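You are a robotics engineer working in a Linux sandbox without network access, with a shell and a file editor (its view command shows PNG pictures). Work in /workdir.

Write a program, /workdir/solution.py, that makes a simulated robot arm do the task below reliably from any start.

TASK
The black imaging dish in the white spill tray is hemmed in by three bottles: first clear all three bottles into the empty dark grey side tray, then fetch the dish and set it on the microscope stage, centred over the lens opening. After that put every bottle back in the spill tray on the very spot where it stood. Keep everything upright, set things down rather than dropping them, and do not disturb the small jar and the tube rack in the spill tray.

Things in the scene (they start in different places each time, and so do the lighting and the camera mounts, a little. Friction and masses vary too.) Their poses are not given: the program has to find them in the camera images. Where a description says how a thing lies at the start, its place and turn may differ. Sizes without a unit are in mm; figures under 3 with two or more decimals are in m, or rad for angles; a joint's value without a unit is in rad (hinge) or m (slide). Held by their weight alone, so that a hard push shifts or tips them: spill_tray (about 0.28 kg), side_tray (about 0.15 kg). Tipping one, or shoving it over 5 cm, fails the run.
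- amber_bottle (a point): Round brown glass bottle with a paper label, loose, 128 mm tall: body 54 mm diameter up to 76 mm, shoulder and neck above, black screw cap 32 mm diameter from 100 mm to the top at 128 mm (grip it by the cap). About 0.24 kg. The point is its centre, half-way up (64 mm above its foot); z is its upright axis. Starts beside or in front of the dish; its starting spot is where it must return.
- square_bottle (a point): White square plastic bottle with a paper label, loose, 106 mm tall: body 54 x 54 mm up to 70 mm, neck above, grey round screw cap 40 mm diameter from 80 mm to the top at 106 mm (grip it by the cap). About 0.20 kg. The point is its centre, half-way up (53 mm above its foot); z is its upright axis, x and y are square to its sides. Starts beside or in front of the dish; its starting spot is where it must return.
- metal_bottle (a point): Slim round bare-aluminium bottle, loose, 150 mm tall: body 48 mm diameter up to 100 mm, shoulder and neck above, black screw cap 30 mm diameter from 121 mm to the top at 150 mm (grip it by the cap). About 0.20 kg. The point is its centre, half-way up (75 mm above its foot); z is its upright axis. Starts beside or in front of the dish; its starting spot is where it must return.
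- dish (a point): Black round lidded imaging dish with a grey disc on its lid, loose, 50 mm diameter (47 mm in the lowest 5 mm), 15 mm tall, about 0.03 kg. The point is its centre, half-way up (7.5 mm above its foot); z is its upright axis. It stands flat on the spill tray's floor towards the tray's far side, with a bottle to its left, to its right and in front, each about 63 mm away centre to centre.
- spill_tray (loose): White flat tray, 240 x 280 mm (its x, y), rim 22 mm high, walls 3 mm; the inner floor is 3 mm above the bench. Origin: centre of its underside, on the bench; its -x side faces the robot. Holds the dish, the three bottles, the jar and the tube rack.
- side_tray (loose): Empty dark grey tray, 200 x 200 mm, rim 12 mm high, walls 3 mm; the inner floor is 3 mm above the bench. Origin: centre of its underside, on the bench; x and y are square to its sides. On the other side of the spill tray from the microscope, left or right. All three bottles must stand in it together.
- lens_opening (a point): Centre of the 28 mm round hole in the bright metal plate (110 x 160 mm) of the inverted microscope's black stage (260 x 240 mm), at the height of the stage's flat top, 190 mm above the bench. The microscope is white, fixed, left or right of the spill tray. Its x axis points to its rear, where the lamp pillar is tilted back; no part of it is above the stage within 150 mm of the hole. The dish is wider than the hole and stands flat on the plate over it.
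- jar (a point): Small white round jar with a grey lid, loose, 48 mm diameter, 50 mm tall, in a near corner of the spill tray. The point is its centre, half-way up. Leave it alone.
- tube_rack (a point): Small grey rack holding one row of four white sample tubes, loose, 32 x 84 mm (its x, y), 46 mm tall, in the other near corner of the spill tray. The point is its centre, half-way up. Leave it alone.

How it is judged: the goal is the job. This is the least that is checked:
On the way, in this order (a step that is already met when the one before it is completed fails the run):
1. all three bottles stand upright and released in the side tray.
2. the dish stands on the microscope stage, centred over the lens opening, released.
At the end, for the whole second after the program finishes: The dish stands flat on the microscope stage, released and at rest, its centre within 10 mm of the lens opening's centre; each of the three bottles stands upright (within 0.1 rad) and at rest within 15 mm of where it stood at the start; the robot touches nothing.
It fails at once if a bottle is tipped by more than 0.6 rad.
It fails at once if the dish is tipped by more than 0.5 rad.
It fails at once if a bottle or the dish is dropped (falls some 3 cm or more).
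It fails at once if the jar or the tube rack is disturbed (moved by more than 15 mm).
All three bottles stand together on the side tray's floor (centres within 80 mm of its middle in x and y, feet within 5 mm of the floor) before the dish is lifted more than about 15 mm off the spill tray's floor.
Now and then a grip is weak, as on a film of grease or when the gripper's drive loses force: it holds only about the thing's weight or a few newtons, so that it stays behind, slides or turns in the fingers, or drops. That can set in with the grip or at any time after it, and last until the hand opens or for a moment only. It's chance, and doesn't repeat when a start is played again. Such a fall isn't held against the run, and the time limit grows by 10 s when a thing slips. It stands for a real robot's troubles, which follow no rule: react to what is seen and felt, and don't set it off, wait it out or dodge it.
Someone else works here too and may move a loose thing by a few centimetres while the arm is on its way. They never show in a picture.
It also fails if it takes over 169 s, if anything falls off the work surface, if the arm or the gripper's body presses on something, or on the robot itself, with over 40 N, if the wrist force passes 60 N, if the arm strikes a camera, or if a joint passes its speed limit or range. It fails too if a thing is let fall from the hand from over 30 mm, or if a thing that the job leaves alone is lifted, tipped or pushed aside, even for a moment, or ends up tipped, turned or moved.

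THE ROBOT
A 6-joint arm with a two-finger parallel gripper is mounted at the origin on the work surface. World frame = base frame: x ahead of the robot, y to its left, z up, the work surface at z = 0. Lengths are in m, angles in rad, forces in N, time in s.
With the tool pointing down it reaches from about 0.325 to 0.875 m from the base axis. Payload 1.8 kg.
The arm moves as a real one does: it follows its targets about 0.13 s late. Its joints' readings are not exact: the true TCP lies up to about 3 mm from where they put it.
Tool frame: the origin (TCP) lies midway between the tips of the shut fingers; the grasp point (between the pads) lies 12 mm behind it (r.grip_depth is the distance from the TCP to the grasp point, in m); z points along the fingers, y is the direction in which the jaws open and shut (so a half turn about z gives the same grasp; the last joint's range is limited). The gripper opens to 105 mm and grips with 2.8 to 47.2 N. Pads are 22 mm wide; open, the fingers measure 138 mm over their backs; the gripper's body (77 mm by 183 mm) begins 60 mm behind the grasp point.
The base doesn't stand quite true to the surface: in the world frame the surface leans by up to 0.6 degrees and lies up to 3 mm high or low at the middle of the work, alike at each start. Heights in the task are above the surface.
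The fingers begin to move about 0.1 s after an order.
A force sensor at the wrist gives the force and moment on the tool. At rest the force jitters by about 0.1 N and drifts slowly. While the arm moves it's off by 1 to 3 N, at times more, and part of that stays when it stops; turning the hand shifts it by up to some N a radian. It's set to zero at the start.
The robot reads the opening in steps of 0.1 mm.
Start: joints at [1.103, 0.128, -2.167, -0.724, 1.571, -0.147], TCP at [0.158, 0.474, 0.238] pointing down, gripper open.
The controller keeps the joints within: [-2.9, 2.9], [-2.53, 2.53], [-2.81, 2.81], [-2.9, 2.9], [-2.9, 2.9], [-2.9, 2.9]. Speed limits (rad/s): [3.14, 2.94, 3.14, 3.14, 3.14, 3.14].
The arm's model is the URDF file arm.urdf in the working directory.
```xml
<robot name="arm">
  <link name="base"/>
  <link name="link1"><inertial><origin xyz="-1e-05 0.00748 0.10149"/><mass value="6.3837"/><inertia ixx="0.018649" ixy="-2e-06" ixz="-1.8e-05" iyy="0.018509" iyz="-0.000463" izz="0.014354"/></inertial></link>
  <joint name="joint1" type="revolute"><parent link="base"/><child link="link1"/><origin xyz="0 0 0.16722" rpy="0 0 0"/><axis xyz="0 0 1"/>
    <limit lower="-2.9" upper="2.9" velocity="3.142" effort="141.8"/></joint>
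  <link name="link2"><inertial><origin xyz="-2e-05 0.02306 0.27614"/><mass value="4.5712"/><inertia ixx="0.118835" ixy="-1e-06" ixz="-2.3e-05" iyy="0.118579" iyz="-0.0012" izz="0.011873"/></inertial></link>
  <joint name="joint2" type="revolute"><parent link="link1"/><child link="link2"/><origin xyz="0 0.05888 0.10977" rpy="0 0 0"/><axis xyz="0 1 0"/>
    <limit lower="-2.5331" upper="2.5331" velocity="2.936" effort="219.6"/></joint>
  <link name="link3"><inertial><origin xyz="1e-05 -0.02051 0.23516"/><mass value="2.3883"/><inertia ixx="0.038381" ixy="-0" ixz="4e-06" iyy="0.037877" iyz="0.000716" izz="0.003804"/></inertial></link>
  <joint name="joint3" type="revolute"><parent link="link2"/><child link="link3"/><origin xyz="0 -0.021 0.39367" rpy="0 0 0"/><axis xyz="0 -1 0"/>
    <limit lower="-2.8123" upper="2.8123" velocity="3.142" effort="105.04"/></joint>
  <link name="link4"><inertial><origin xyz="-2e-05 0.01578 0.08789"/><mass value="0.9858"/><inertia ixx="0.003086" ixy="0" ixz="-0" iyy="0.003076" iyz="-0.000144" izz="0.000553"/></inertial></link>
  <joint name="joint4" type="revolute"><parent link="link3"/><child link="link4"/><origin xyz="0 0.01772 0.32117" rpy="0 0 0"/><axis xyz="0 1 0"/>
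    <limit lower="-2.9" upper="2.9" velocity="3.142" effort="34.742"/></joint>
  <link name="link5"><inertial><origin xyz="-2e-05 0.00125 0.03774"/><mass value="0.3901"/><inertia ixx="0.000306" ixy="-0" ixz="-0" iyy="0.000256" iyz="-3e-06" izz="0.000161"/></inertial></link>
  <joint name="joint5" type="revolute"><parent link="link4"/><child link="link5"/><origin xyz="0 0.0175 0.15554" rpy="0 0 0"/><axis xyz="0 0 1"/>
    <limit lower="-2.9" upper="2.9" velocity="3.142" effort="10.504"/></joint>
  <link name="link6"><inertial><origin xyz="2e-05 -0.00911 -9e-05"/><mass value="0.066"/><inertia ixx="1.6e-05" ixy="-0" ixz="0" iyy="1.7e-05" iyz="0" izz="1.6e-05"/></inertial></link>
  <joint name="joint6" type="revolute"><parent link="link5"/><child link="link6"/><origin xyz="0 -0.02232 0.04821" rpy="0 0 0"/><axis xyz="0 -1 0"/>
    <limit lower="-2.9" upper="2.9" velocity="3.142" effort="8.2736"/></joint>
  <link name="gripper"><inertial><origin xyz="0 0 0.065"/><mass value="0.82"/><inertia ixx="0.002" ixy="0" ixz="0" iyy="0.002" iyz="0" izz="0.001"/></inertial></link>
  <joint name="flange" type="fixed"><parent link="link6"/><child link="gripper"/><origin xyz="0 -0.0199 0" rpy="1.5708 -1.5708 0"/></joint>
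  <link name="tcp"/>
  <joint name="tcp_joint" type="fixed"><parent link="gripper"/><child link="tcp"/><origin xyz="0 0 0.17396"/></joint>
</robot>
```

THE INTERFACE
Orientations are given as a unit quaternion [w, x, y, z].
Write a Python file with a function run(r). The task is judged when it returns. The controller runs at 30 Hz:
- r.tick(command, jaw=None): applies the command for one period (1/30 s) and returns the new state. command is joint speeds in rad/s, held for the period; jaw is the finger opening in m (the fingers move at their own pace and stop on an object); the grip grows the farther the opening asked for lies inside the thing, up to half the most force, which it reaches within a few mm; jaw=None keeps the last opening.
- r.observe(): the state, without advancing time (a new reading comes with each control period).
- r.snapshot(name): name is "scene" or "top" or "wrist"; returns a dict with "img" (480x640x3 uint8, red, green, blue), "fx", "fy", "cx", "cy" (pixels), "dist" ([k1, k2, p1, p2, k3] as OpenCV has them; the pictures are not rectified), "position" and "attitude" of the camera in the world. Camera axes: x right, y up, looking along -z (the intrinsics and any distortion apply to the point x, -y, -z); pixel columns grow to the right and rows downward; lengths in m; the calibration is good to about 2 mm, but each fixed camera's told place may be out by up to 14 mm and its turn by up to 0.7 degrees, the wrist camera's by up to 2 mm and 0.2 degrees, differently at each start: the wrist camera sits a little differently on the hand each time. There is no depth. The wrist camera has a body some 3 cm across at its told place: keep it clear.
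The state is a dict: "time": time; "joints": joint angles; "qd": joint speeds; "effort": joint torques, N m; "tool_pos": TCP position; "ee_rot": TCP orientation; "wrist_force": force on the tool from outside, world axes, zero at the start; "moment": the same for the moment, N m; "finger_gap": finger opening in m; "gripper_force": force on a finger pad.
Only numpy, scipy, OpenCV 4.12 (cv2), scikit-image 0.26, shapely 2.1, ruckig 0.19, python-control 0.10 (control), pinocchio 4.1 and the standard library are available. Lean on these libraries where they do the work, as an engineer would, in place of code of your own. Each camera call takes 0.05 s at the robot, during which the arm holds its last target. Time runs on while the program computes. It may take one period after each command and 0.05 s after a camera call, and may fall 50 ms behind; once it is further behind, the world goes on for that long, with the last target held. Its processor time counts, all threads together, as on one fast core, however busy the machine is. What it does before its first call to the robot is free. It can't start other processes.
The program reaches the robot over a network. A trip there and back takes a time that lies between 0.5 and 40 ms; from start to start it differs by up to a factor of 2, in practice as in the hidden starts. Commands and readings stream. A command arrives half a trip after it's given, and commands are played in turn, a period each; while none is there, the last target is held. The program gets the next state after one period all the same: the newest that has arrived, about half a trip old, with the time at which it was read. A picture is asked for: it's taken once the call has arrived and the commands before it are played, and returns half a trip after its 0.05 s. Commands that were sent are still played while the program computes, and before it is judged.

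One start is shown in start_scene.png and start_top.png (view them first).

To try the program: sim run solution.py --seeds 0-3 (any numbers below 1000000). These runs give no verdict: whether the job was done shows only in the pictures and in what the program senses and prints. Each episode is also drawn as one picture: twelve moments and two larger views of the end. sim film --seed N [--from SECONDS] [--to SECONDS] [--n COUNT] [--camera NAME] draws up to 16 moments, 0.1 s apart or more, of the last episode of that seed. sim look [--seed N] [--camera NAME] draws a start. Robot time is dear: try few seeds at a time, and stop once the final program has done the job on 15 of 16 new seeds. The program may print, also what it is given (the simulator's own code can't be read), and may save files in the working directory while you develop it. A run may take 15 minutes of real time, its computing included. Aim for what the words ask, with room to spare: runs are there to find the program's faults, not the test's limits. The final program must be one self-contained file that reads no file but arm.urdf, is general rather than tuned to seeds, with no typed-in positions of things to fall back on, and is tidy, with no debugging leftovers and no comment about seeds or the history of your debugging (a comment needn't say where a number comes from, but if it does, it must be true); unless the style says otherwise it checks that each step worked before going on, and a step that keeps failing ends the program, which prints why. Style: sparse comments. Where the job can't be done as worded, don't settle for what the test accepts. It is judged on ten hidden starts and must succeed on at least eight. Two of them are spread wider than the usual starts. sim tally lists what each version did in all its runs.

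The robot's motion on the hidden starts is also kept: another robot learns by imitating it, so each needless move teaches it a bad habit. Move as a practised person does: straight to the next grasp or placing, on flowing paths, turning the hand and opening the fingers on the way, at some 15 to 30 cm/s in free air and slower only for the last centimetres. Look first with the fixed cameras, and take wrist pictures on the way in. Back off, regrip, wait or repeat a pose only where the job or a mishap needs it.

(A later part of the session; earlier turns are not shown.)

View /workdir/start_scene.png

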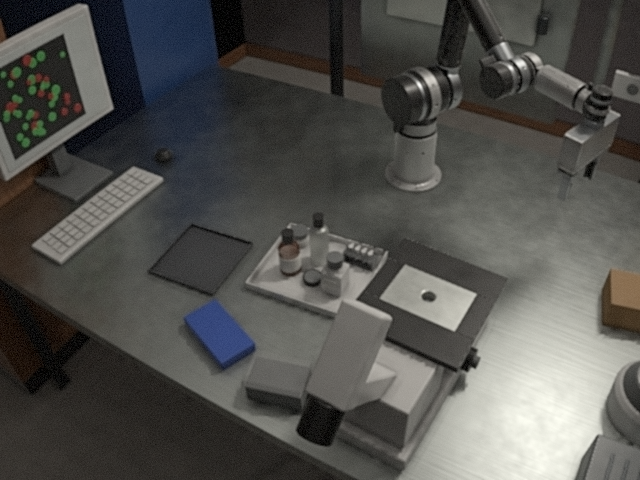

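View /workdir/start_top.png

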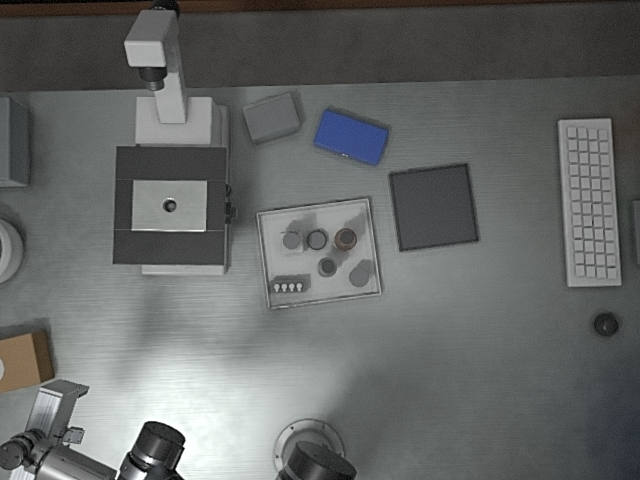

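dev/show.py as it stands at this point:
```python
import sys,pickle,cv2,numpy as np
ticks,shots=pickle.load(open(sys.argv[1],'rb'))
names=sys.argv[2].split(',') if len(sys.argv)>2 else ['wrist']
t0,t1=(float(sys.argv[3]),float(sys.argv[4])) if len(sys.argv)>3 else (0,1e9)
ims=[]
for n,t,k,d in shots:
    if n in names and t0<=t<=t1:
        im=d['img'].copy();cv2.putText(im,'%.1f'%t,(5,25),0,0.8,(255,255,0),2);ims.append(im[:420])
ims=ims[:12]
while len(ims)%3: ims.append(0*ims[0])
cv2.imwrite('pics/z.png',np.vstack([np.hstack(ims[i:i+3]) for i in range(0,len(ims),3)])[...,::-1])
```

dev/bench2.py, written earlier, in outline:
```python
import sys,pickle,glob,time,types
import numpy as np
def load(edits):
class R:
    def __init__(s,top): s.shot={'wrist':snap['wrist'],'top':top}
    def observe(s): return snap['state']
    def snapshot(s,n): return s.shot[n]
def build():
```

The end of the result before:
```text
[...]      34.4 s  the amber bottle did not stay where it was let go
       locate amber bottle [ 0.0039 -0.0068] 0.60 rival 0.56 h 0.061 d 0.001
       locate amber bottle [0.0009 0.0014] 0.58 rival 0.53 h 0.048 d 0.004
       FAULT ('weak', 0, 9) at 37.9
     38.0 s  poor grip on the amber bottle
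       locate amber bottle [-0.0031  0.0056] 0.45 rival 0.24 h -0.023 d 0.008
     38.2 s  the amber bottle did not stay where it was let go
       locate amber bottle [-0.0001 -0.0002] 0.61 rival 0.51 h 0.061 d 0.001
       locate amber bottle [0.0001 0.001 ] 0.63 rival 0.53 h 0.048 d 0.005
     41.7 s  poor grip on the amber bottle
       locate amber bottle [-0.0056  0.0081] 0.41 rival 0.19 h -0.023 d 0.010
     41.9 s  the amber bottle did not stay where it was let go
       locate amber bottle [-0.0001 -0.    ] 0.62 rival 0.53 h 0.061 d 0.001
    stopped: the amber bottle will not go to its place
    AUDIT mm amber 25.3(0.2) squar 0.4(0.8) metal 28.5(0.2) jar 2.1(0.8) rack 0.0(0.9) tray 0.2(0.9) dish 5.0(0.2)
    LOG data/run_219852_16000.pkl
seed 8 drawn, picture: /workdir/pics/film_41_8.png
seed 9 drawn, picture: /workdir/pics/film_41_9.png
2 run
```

```bash
cd /workdir; python dev/show.py data/run_219865_16001.pkl wrist 15 25; cp pics/z.png pics/z1.png; python dev/show.py data/run_219852_16000.pkl wrist 15 27; python dev/plot.py data/run_219865_16001.pkl 17.4 18.6 1 | cut -c1-100; python dev/plot.py data/run_219852_16000.pkl 17.7 18.7 1 | cut -c1-100
```

View /workdir/pics/z1.png

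View /workdir/pics/z.png

```text
17.408 [ 0.5169 -0.0629  0.1106] [ 0.5178 -0.0631  0.1079] [-1.   4.7  0.3] 0.0314 23.6
17.442 [ 0.5169 -0.0629  0.1133] [ 0.5178 -0.0631  0.1079] [-0.9  4.8  0.1] 0.0314 23.6
17.475 [ 0.5169 -0.0629  0.1168] [ 0.5178 -0.0631  0.1079] [-1.1  4.6 -0. ] 0.0314 23.6
17.508 [ 0.5169 -0.0629  0.1212] [ 0.5177 -0.0631  0.1079] [-0.6  4.8 -2.8] 0.0314 23.6
17.542 [ 0.5169 -0.063   0.1264] [ 0.5169 -0.0629  0.108 ] [-0.3  4.4 -3.4] 0.0314 23.6
17.575 [ 0.5169 -0.0632  0.1319] [ 0.5156 -0.0626  0.1084] [-1.4  4.7 -4.5] 0.0314 23.6
17.608 [ 0.517  -0.0638  0.1374] [ 0.5141 -0.0622  0.11  ] [-1.3  5.1 -4.6] 0.0314 23.6
17.642 [ 0.5171 -0.0649  0.1425] [ 0.5129 -0.0618  0.1127] [-1.2  4.6 -3.9] 0.0314 23.6
17.675 [ 0.5172 -0.0666  0.1467] [ 0.5117 -0.0615  0.1165] [-1.9  5.5 -4.4] 0.0315 12.6
17.708 [ 0.5175 -0.069   0.1502] [ 0.5112 -0.0614  0.1213] [-1.1  6.4 -3.9] 0.0318 3.1
17.742 [ 0.5177 -0.0721  0.1528] [ 0.5116 -0.0615  0.1269] [-1.3  6.4 -2. ] 0.0319 0.7
17.775 [ 0.518  -0.0758  0.1548] [ 0.5127 -0.0618  0.1331] [-0.5  5.8  0.3] 0.0319 0.0
17.808 [ 0.5183 -0.0804  0.1562] [ 0.5139 -0.0622  0.139 ] [-0.5  6.1 -0.3] 0.0320 0.0
17.842 [ 0.5187 -0.0857  0.1571] [ 0.515  -0.0633  0.1441] [-0.2  6.5  0.2] 0.0320 0.0
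17.875 [ 0.5191 -0.0919  0.1576] [ 0.5158 -0.0653  0.1482] [-1.   6.6  0. ] 0.0320 0.0
17.908 [ 0.5194 -0.0991  0.1578] [ 0.5164 -0.0682  0.1512] [-1.9  5.8  0.4] 0.0318 0.0
17.942 [ 0.5198 -0.1069  0.1579] [ 0.5169 -0.0723  0.1534] [-0.9  5.6  0.6] 0.0289 0.0
17.975 [ 0.5201 -0.115   0.1579] [ 0.5175 -0.0775  0.1548] [-0.5  5.4 -0.2] 0.0247 0.0
18.008 [ 0.5177 -0.0795  0.155 ] [ 0.5182 -0.0839  0.1559] [-1.2  5.9 -0.5] 0.0223 0.0
18.042 [ 0.5175 -0.0776  0.1551] [ 0.5188 -0.0909  0.1571] [-0.3  4.7 -0.1] 0.0212 0.0
18.075 [ 0.5175 -0.0776  0.1556] [ 0.5194 -0.0959  0.1583] [ 0.3 -1.   1.6] 0.0205 0.0
18.108 [ 0.5175 -0.0776  0.1566] [ 0.5193 -0.095   0.1579] [-2.   3.4 -1. ] 0.0205 0.0
18.142 [ 0.5175 -0.0776  0.1584] [ 0.5196 -0.0919  0.1579] [-1.   4.6  1. ] 0.0234 0.0
18.175 [ 0.5175 -0.0776  0.1611] [ 0.5193 -0.088   0.1571] [-0.6  6.   0.5] 0.0281 0.0
18.208 [ 0.5175 -0.0776  0.1644] [ 0.5189 -0.0846  0.1564] [-0.6  5.2 -0.9] 0.0335 0.0
18.242 [ 0.5175 -0.0776  0.1682] [ 0.5188 -0.0823  0.1563] [-0.4  5.3 -1. ] 0.0396 0.0
18.275 [ 0.5175 -0.0776  0.1722] [ 0.5191 -0.0809  0.1575] [ 0.   5.6 -0.4] 0.0456 0.0
18.308 [ 0.5175 -0.0776  0.1761] [ 0.5187 -0.08    0.1589] [-0.2  4.7 -0.2] 0.0519 0.0
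18.342 [ 0.5175 -0.0776  0.1798] [ 0.5173 -0.0791  0.1605] [-1.1  5.  -0.6] 0.0570 0.0
18.375 [ 0.5175 -0.0776  0.1833] [ 0.5158 -0.0784  0.1626] [-0.8  5.3 -0. ] 0.0595 0.0
18.408 [ 0.5175 -0.0776  0.1865] [ 0.5146 -0.0779  0.1656] [-0.6  5.  -0.7] 0.0607 0.0
18.442 [ 0.5175 -0.0776  0.1895] [ 0.5143 -0.0778  0.1694] [-1.   4.5 -0.4] 0.0614 0.0
18.475 [ 0.5175 -0.0776  0.1923] [ 0.5144 -0.0778  0.1737] [-1.3  4.3 -0.1] 0.0617 0.0
18.508 [ 0.5175 -0.0776  0.1948] [ 0.5148 -0.0779  0.1779] [-1.4  4.9  0.6] 0.0619 0.0
18.542 [ 0.5175 -0.0776  0.1972] [ 0.515  -0.078   0.1818] [-0.6  4.6  0.7] 0.0619 0.0
18.575 [ 0.5175 -0.0776  0.1995] [ 0.5152 -0.078   0.1853] [-0.3  4.9  0.5] 0.0620 0.0
17.708 [ 0.711  -0.0123  0.1212] [ 0.7119 -0.0124  0.1081] [-2.6 -1.3 -0.4] 0.0314 23.6
17.742 [ 0.711  -0.0122  0.1262] [ 0.7119 -0.0124  0.1081] [-2.4 -1.4 -0.9] 0.0314 23.6
17.775 [ 0.711  -0.012   0.1314] [ 0.7114 -0.0123  0.1082] [-2.2 -2.  -1.8] 0.0314 23.6
17.808 [ 0.711  -0.0113  0.1364] [ 0.7103 -0.0122  0.1087] [-3.2 -1.3 -3.2] 0.0314 23.6
17.842 [ 0.7109 -0.0101  0.1407] [ 0.709  -0.012   0.1103] [-2.8 -1.4 -4. ] 0.0314 23.6
17.875 [ 0.7108 -0.0082  0.1444] [ 0.7079 -0.0119  0.1133] [-2.1 -1.  -4.2] 0.0314 23.6
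17.908 [ 0.7107 -0.0054  0.1474] [ 0.707  -0.0118  0.1176] [-3.6 -1.2 -3.3] 0.0314 23.6
17.942 [ 0.7105 -0.0018  0.15  ] [ 0.7067 -0.0117  0.1229] [-3.2 -1.4 -2.5] 0.0314 23.6
17.975 [0.7102 0.0028 0.1522] [ 0.7072 -0.0118  0.1291] [-2.5 -0.7 -2.6] 0.0318 7.2
18.008 [0.7098 0.0083 0.1541] [ 0.7081 -0.0119  0.1355] [-2.8 -2.1 -2. ] 0.0320 3.0
18.042 [0.7093 0.0148 0.1556] [ 0.7091 -0.0118  0.1416] [-2.3 -3.6 -1.5] 0.0321 1.8
18.075 [0.7087 0.0222 0.1567] [ 0.7099 -0.0104  0.1468] [-2.5 -2.8 -0.8] 0.0321 0.5
18.108 [0.708  0.0303 0.1574] [ 0.7103 -0.0074  0.1509] [-3.1 -3.2 -2.5] 0.0321 1.2
18.142 [0.7071 0.0389 0.1578] [ 0.7103 -0.003   0.1538] [-4.2 -3.6 -1.6] 0.0321 2.0
18.175 [0.7061 0.0477 0.158 ] [0.7101 0.0029 0.1558] [-4.1 -2.1 -1.8] 0.0321 1.2
18.208 [0.705  0.0566 0.1581] [0.7097 0.01   0.1571] [-2.4 -2.5 -1.8] 0.0314 23.6
18.242 [0.7039 0.0655 0.1581] [0.7093 0.0181 0.1581] [-3.1 -2.  -0.8] 0.0314 23.6
18.275 [0.7026 0.0744 0.1581] [0.7088 0.0268 0.1588] [-2.7 -2.  -1.7] 0.0314 23.6
18.308 [0.7012 0.0833 0.1581] [0.7085 0.0358 0.1596] [-3.1 -0.4 -1.7] 0.0314 23.6
18.342 [0.6998 0.0922 0.1581] [0.7081 0.0449 0.1602] [-3.5 -1.9 -1.4] 0.0314 23.6
18.375 [0.6982 0.1011 0.1581] [0.7075 0.054  0.1607] [-3.6 -1.6 -1.6] 0.0314 23.6
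18.408 [0.6965 0.1099 0.1581] [0.7068 0.0631 0.1612] [-3.  -1.9 -2.2] 0.0314 23.6
18.442 [0.6948 0.1187 0.1581] [0.7061 0.0721 0.1617] [-2.9 -2.4 -1.7] 0.0314 23.6
18.475 [0.6929 0.1275 0.1581] [0.7051 0.0812 0.1621] [-3.  -2.  -2.1] 0.0314 23.6
18.508 [0.6909 0.1363 0.1581] [0.704  0.0902 0.1625] [-3.3 -1.2 -1.4] 0.0314 23.6
18.542 [0.6889 0.1451 0.1581] [0.7024 0.0991 0.1624] [-3.5 -1.5 -2.3] 0.0314 23.6
18.575 [0.6867 0.1538 0.1581] [0.7006 0.108  0.1622] [-3.  -1.3 -2.1] 0.0314 23.6
18.608 [0.6845 0.1625 0.1581] [0.6986 0.1169 0.162 ] [-3.  -1.1 -2.2] 0.0314 23.6
18.642 [0.6821 0.1712 0.1581] [0.6966 0.1258 0.1619] [-3.5 -2.1 -2.1] 0.0314 23.6
18.675 [0.6797 0.1799 0.1581] [0.6946 0.1346 0.1617] [-2.8 -1.7 -2.2] 0.0314 23.6
```

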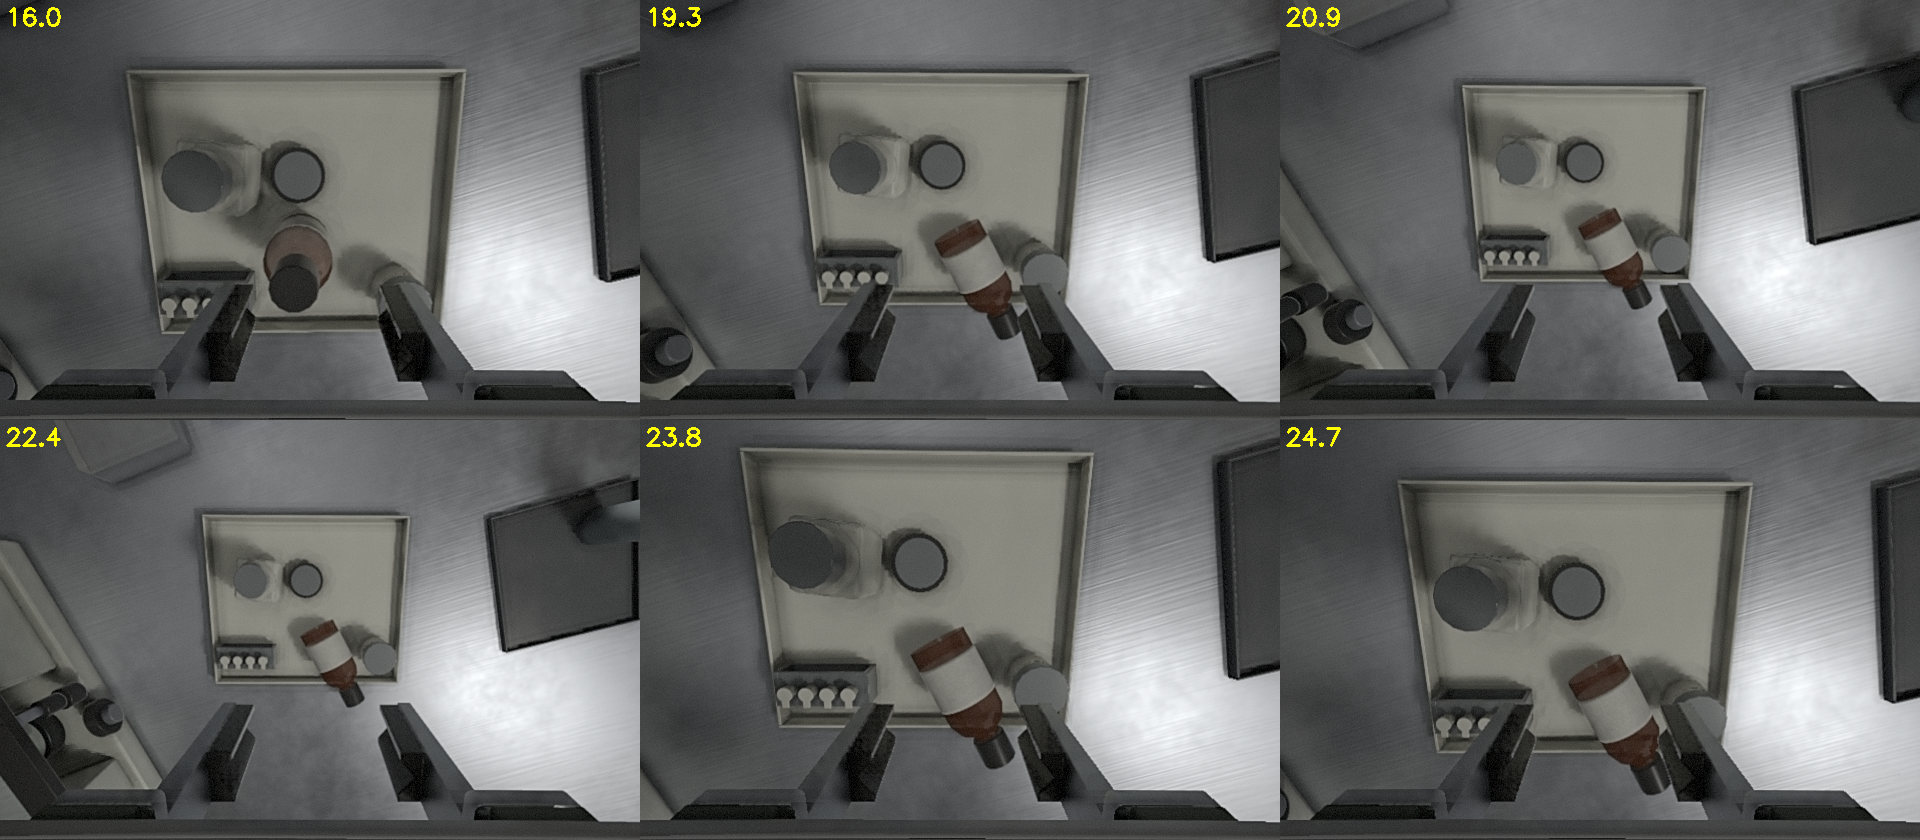

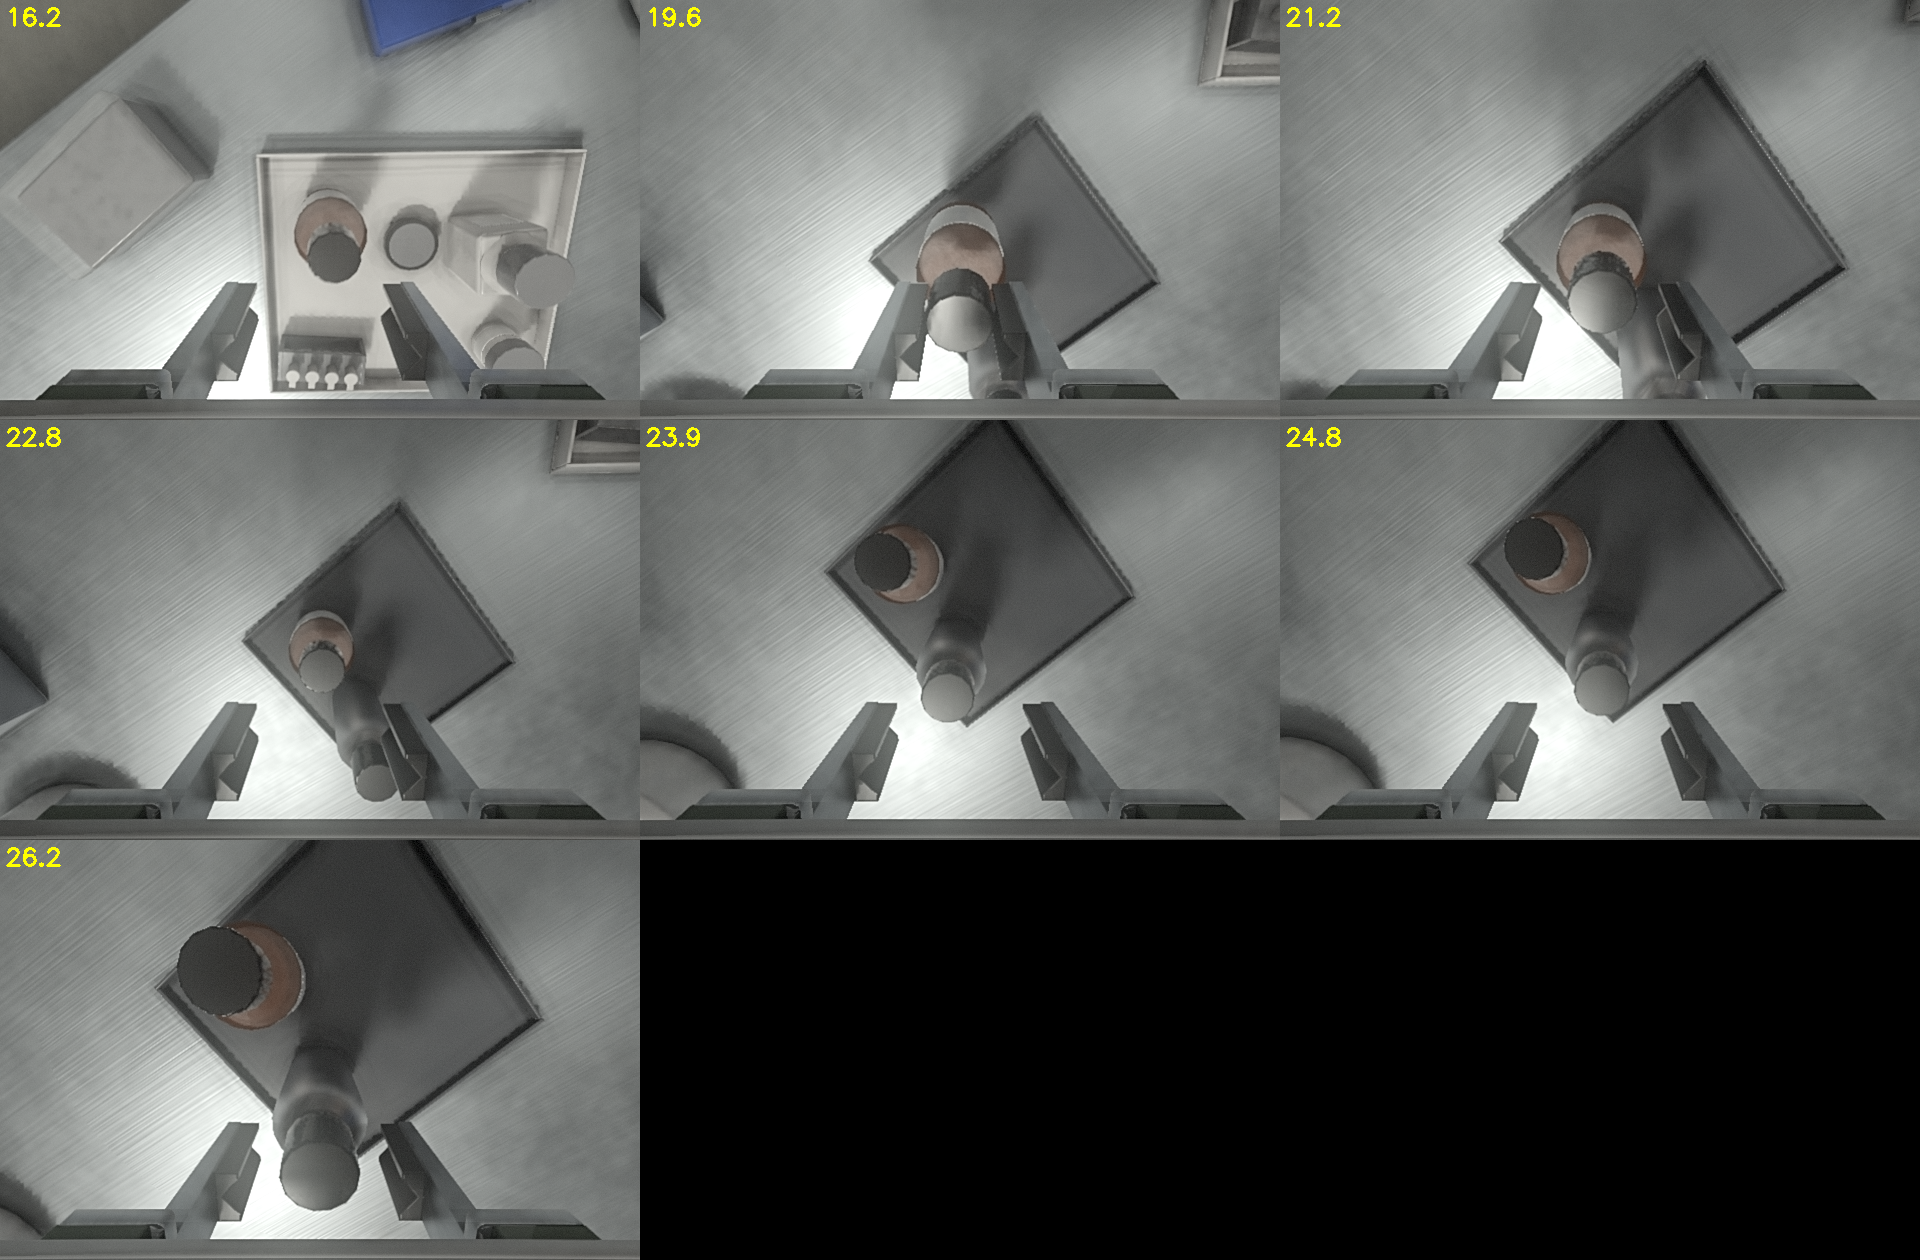

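```bash
cd /workdir; cat > dev/dbg.py <<'E'
import sys;sys.path.insert(0,'dev')
from bench2 import *
S=load([]);ticks,shots=pickle.load(open('data/run_219852_16000.pkl','rb'));j=S.Job(R([d for n,t,k,d in shots if n=='top'][0]))
ims=[]
for n,t,k,d in shots:
    if n=='wrist' and 21<t<23:
        s=ticks[k-1][2];j.r.shot['wrist']=d;v=j.camera.view(s['finger_gap']);c=s['tool_pos'][:2]
        m,g=v.thing_scores(j.amber,c,.1,.00125);p=S.peak(m,g);print(t,c,p,S.peak(m,g,weight=~S.apart(g,[c],.03)))
        u,w=v.sampler(c,np.array([80,80]),.131,.00125);a=cv2.remap(d['img'],u,w,1) if (cv2:=S.cv2) else 0
        ims.append(np.hstack([a,np.repeat(np.uint8(np.clip(m[0]*350,0,255))[...,None],3,2)]))
print([(s['time'],s['tool_pos']) for a,b in zip(ticks,ticks[1:]) if a[2]['gripper_force']>1>b[2]['gripper_force'] for s in [a[2]]][:4])
cv2.imwrite('pics/z.png',cv2.resize(np.vstack(ims),None,fx=3,fy=3)[...,::-1])
E
python dev/dbg.py
```

View /workdir/pics/z.png

```text
21.2 [0.57343351 0.39907628] Frame(xy=array([0.57734728, 0.3927653 ]), yaw=0.0, score=0.40025758743286133) Frame(xy=array([0.57734728, 0.3927653 ]), yaw=0.0, score=0.40025758743286133)
22.7583 [0.57355752 0.39916771] Frame(xy=array([0.48116258, 0.4051653 ]), yaw=0.0, score=0.543228030204773) Frame(xy=array([0.57825018, 0.39363067]), yaw=0.0, score=0.4310595691204071)
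[(5.6, array([ 0.58938045, -0.0301742 ,  0.14605511])), (13.55, array([0.50056627, 0.39935968, 0.13286159])), (18.0417, array([ 0.70905374, -0.01180374,  0.14159469])), (21.0333, array([0.57411896, 0.39941326, 0.11593595]))]
```

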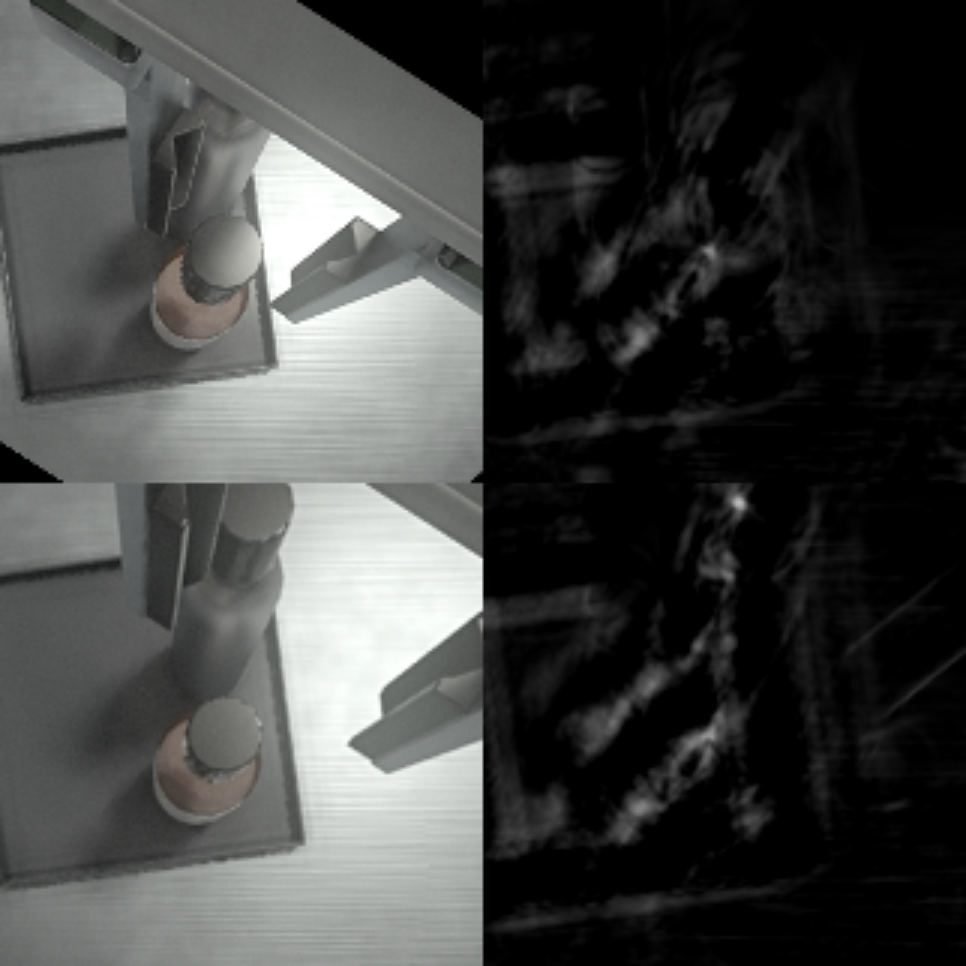

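```bash
cd /workdir; grep -E "^seed.*ran|track|glance|placed|upsets" o.txt | cut -c1-160 | grep -A8 "seed 9"; cat > dev/nud.py <<'E'
import sys;sys.path.insert(0,'dev')
from bench2 import *
S=load([])
for f,t in [('218895_16224',6.9),('218880_16222',1.5),('219566_31524',6.0),('219572_31528',6.3),('219642_3843',1.5),('219674_4573',6.6),('219865_16001',11.2),('219852_16000',12.1)]:
    ticks,shots=pickle.load(open('data/run_%s.pkl'%f,'rb'));j=S.Job(R([d for n,t,k,d in shots if n=='top'][0]))
    T=np.array([s['time'] for _,_,s in ticks]);P=np.array([s['tool_pos'] for _,_,s in ticks]);i=np.searchsorted(T,t)
    D=np.linalg.norm(P-np.r_[j.side.xy,0],axis=1);H=np.linalg.norm(P[:,:2]-j.side.xy,axis=1)
    print(f,t,'3d %.3f'%D[i],'xy %.3f'%H[i],'z %.3f'%P[i,2],'min3d before %.3f'%D[:i].min(),'looks',[round(tt,2) for n,tt,k,d in shots if n=='wrist' and abs(tt-t)<1.7], '3d at next look',[round(D[k],3) for n,tt,k,d in shots if n=='wrist' and abs(tt-t)<1.])
E
python dev/nud.py
```

```text
seed 9: ran (48.54 s, 0.65 s of it while the program computed)
  peaks (forces smoothed over 0.04 s; joint_speed as a share of its limit): {'wrist_N': 8.68, 'joint_speed': 0.24}; upsets: ['side_tray was moved 22 mm at 12.1 
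       glance [0.0002 0.0005] 0.98
       glance [0.0003 0.0003] 0.96
       track [-0.0056 -0.0029] 0.034 0.98
     13.7 s  metal bottle placed, 2.2 mm off
       glance [-0.0136 -0.0076] 0.90
       track [-0.0029 -0.0054] 0.016 0.86
218895_16224 6.9 3d 0.202 xy 0.146 z 0.140 min3d before 0.208 looks [7.47, 7.97] 3d at next look [np.float64(0.144)]
218880_16222 1.5 3d 0.303 xy 0.185 z 0.240 min3d before 0.308 looks [0.0, 3.07] 3d at next look []
219566_31524 6.0 3d 0.271 xy 0.216 z 0.163 min3d before 0.277 looks [6.85, 7.33] 3d at next look [np.float64(0.172)]
219572_31528 6.3 3d 0.298 xy 0.249 z 0.163 min3d before 0.306 looks [7.23, 7.64] 3d at next look [np.float64(0.165)]
219642_3843 1.5 3d 0.275 xy 0.136 z 0.239 min3d before 0.276 looks [0.0, 1.89, 2.74] 3d at next look [np.float64(0.286)]
219674_4573 6.6 3d 0.287 xy 0.237 z 0.161 min3d before 0.294 looks [7.54, 8.02] 3d at next look [np.float64(0.165)]
219865_16001 11.2 3d 0.190 xy 0.051 z 0.183 min3d before 0.191 looks [11.21, 11.56] 3d at next look [np.float64(0.187), np.float64(0.19)]
219852_16000 12.1 3d 0.196 xy 0.069 z 0.183 min3d before 0.199 looks [11.96, 13.72] 3d at next look [np.float64(0.199)]
```

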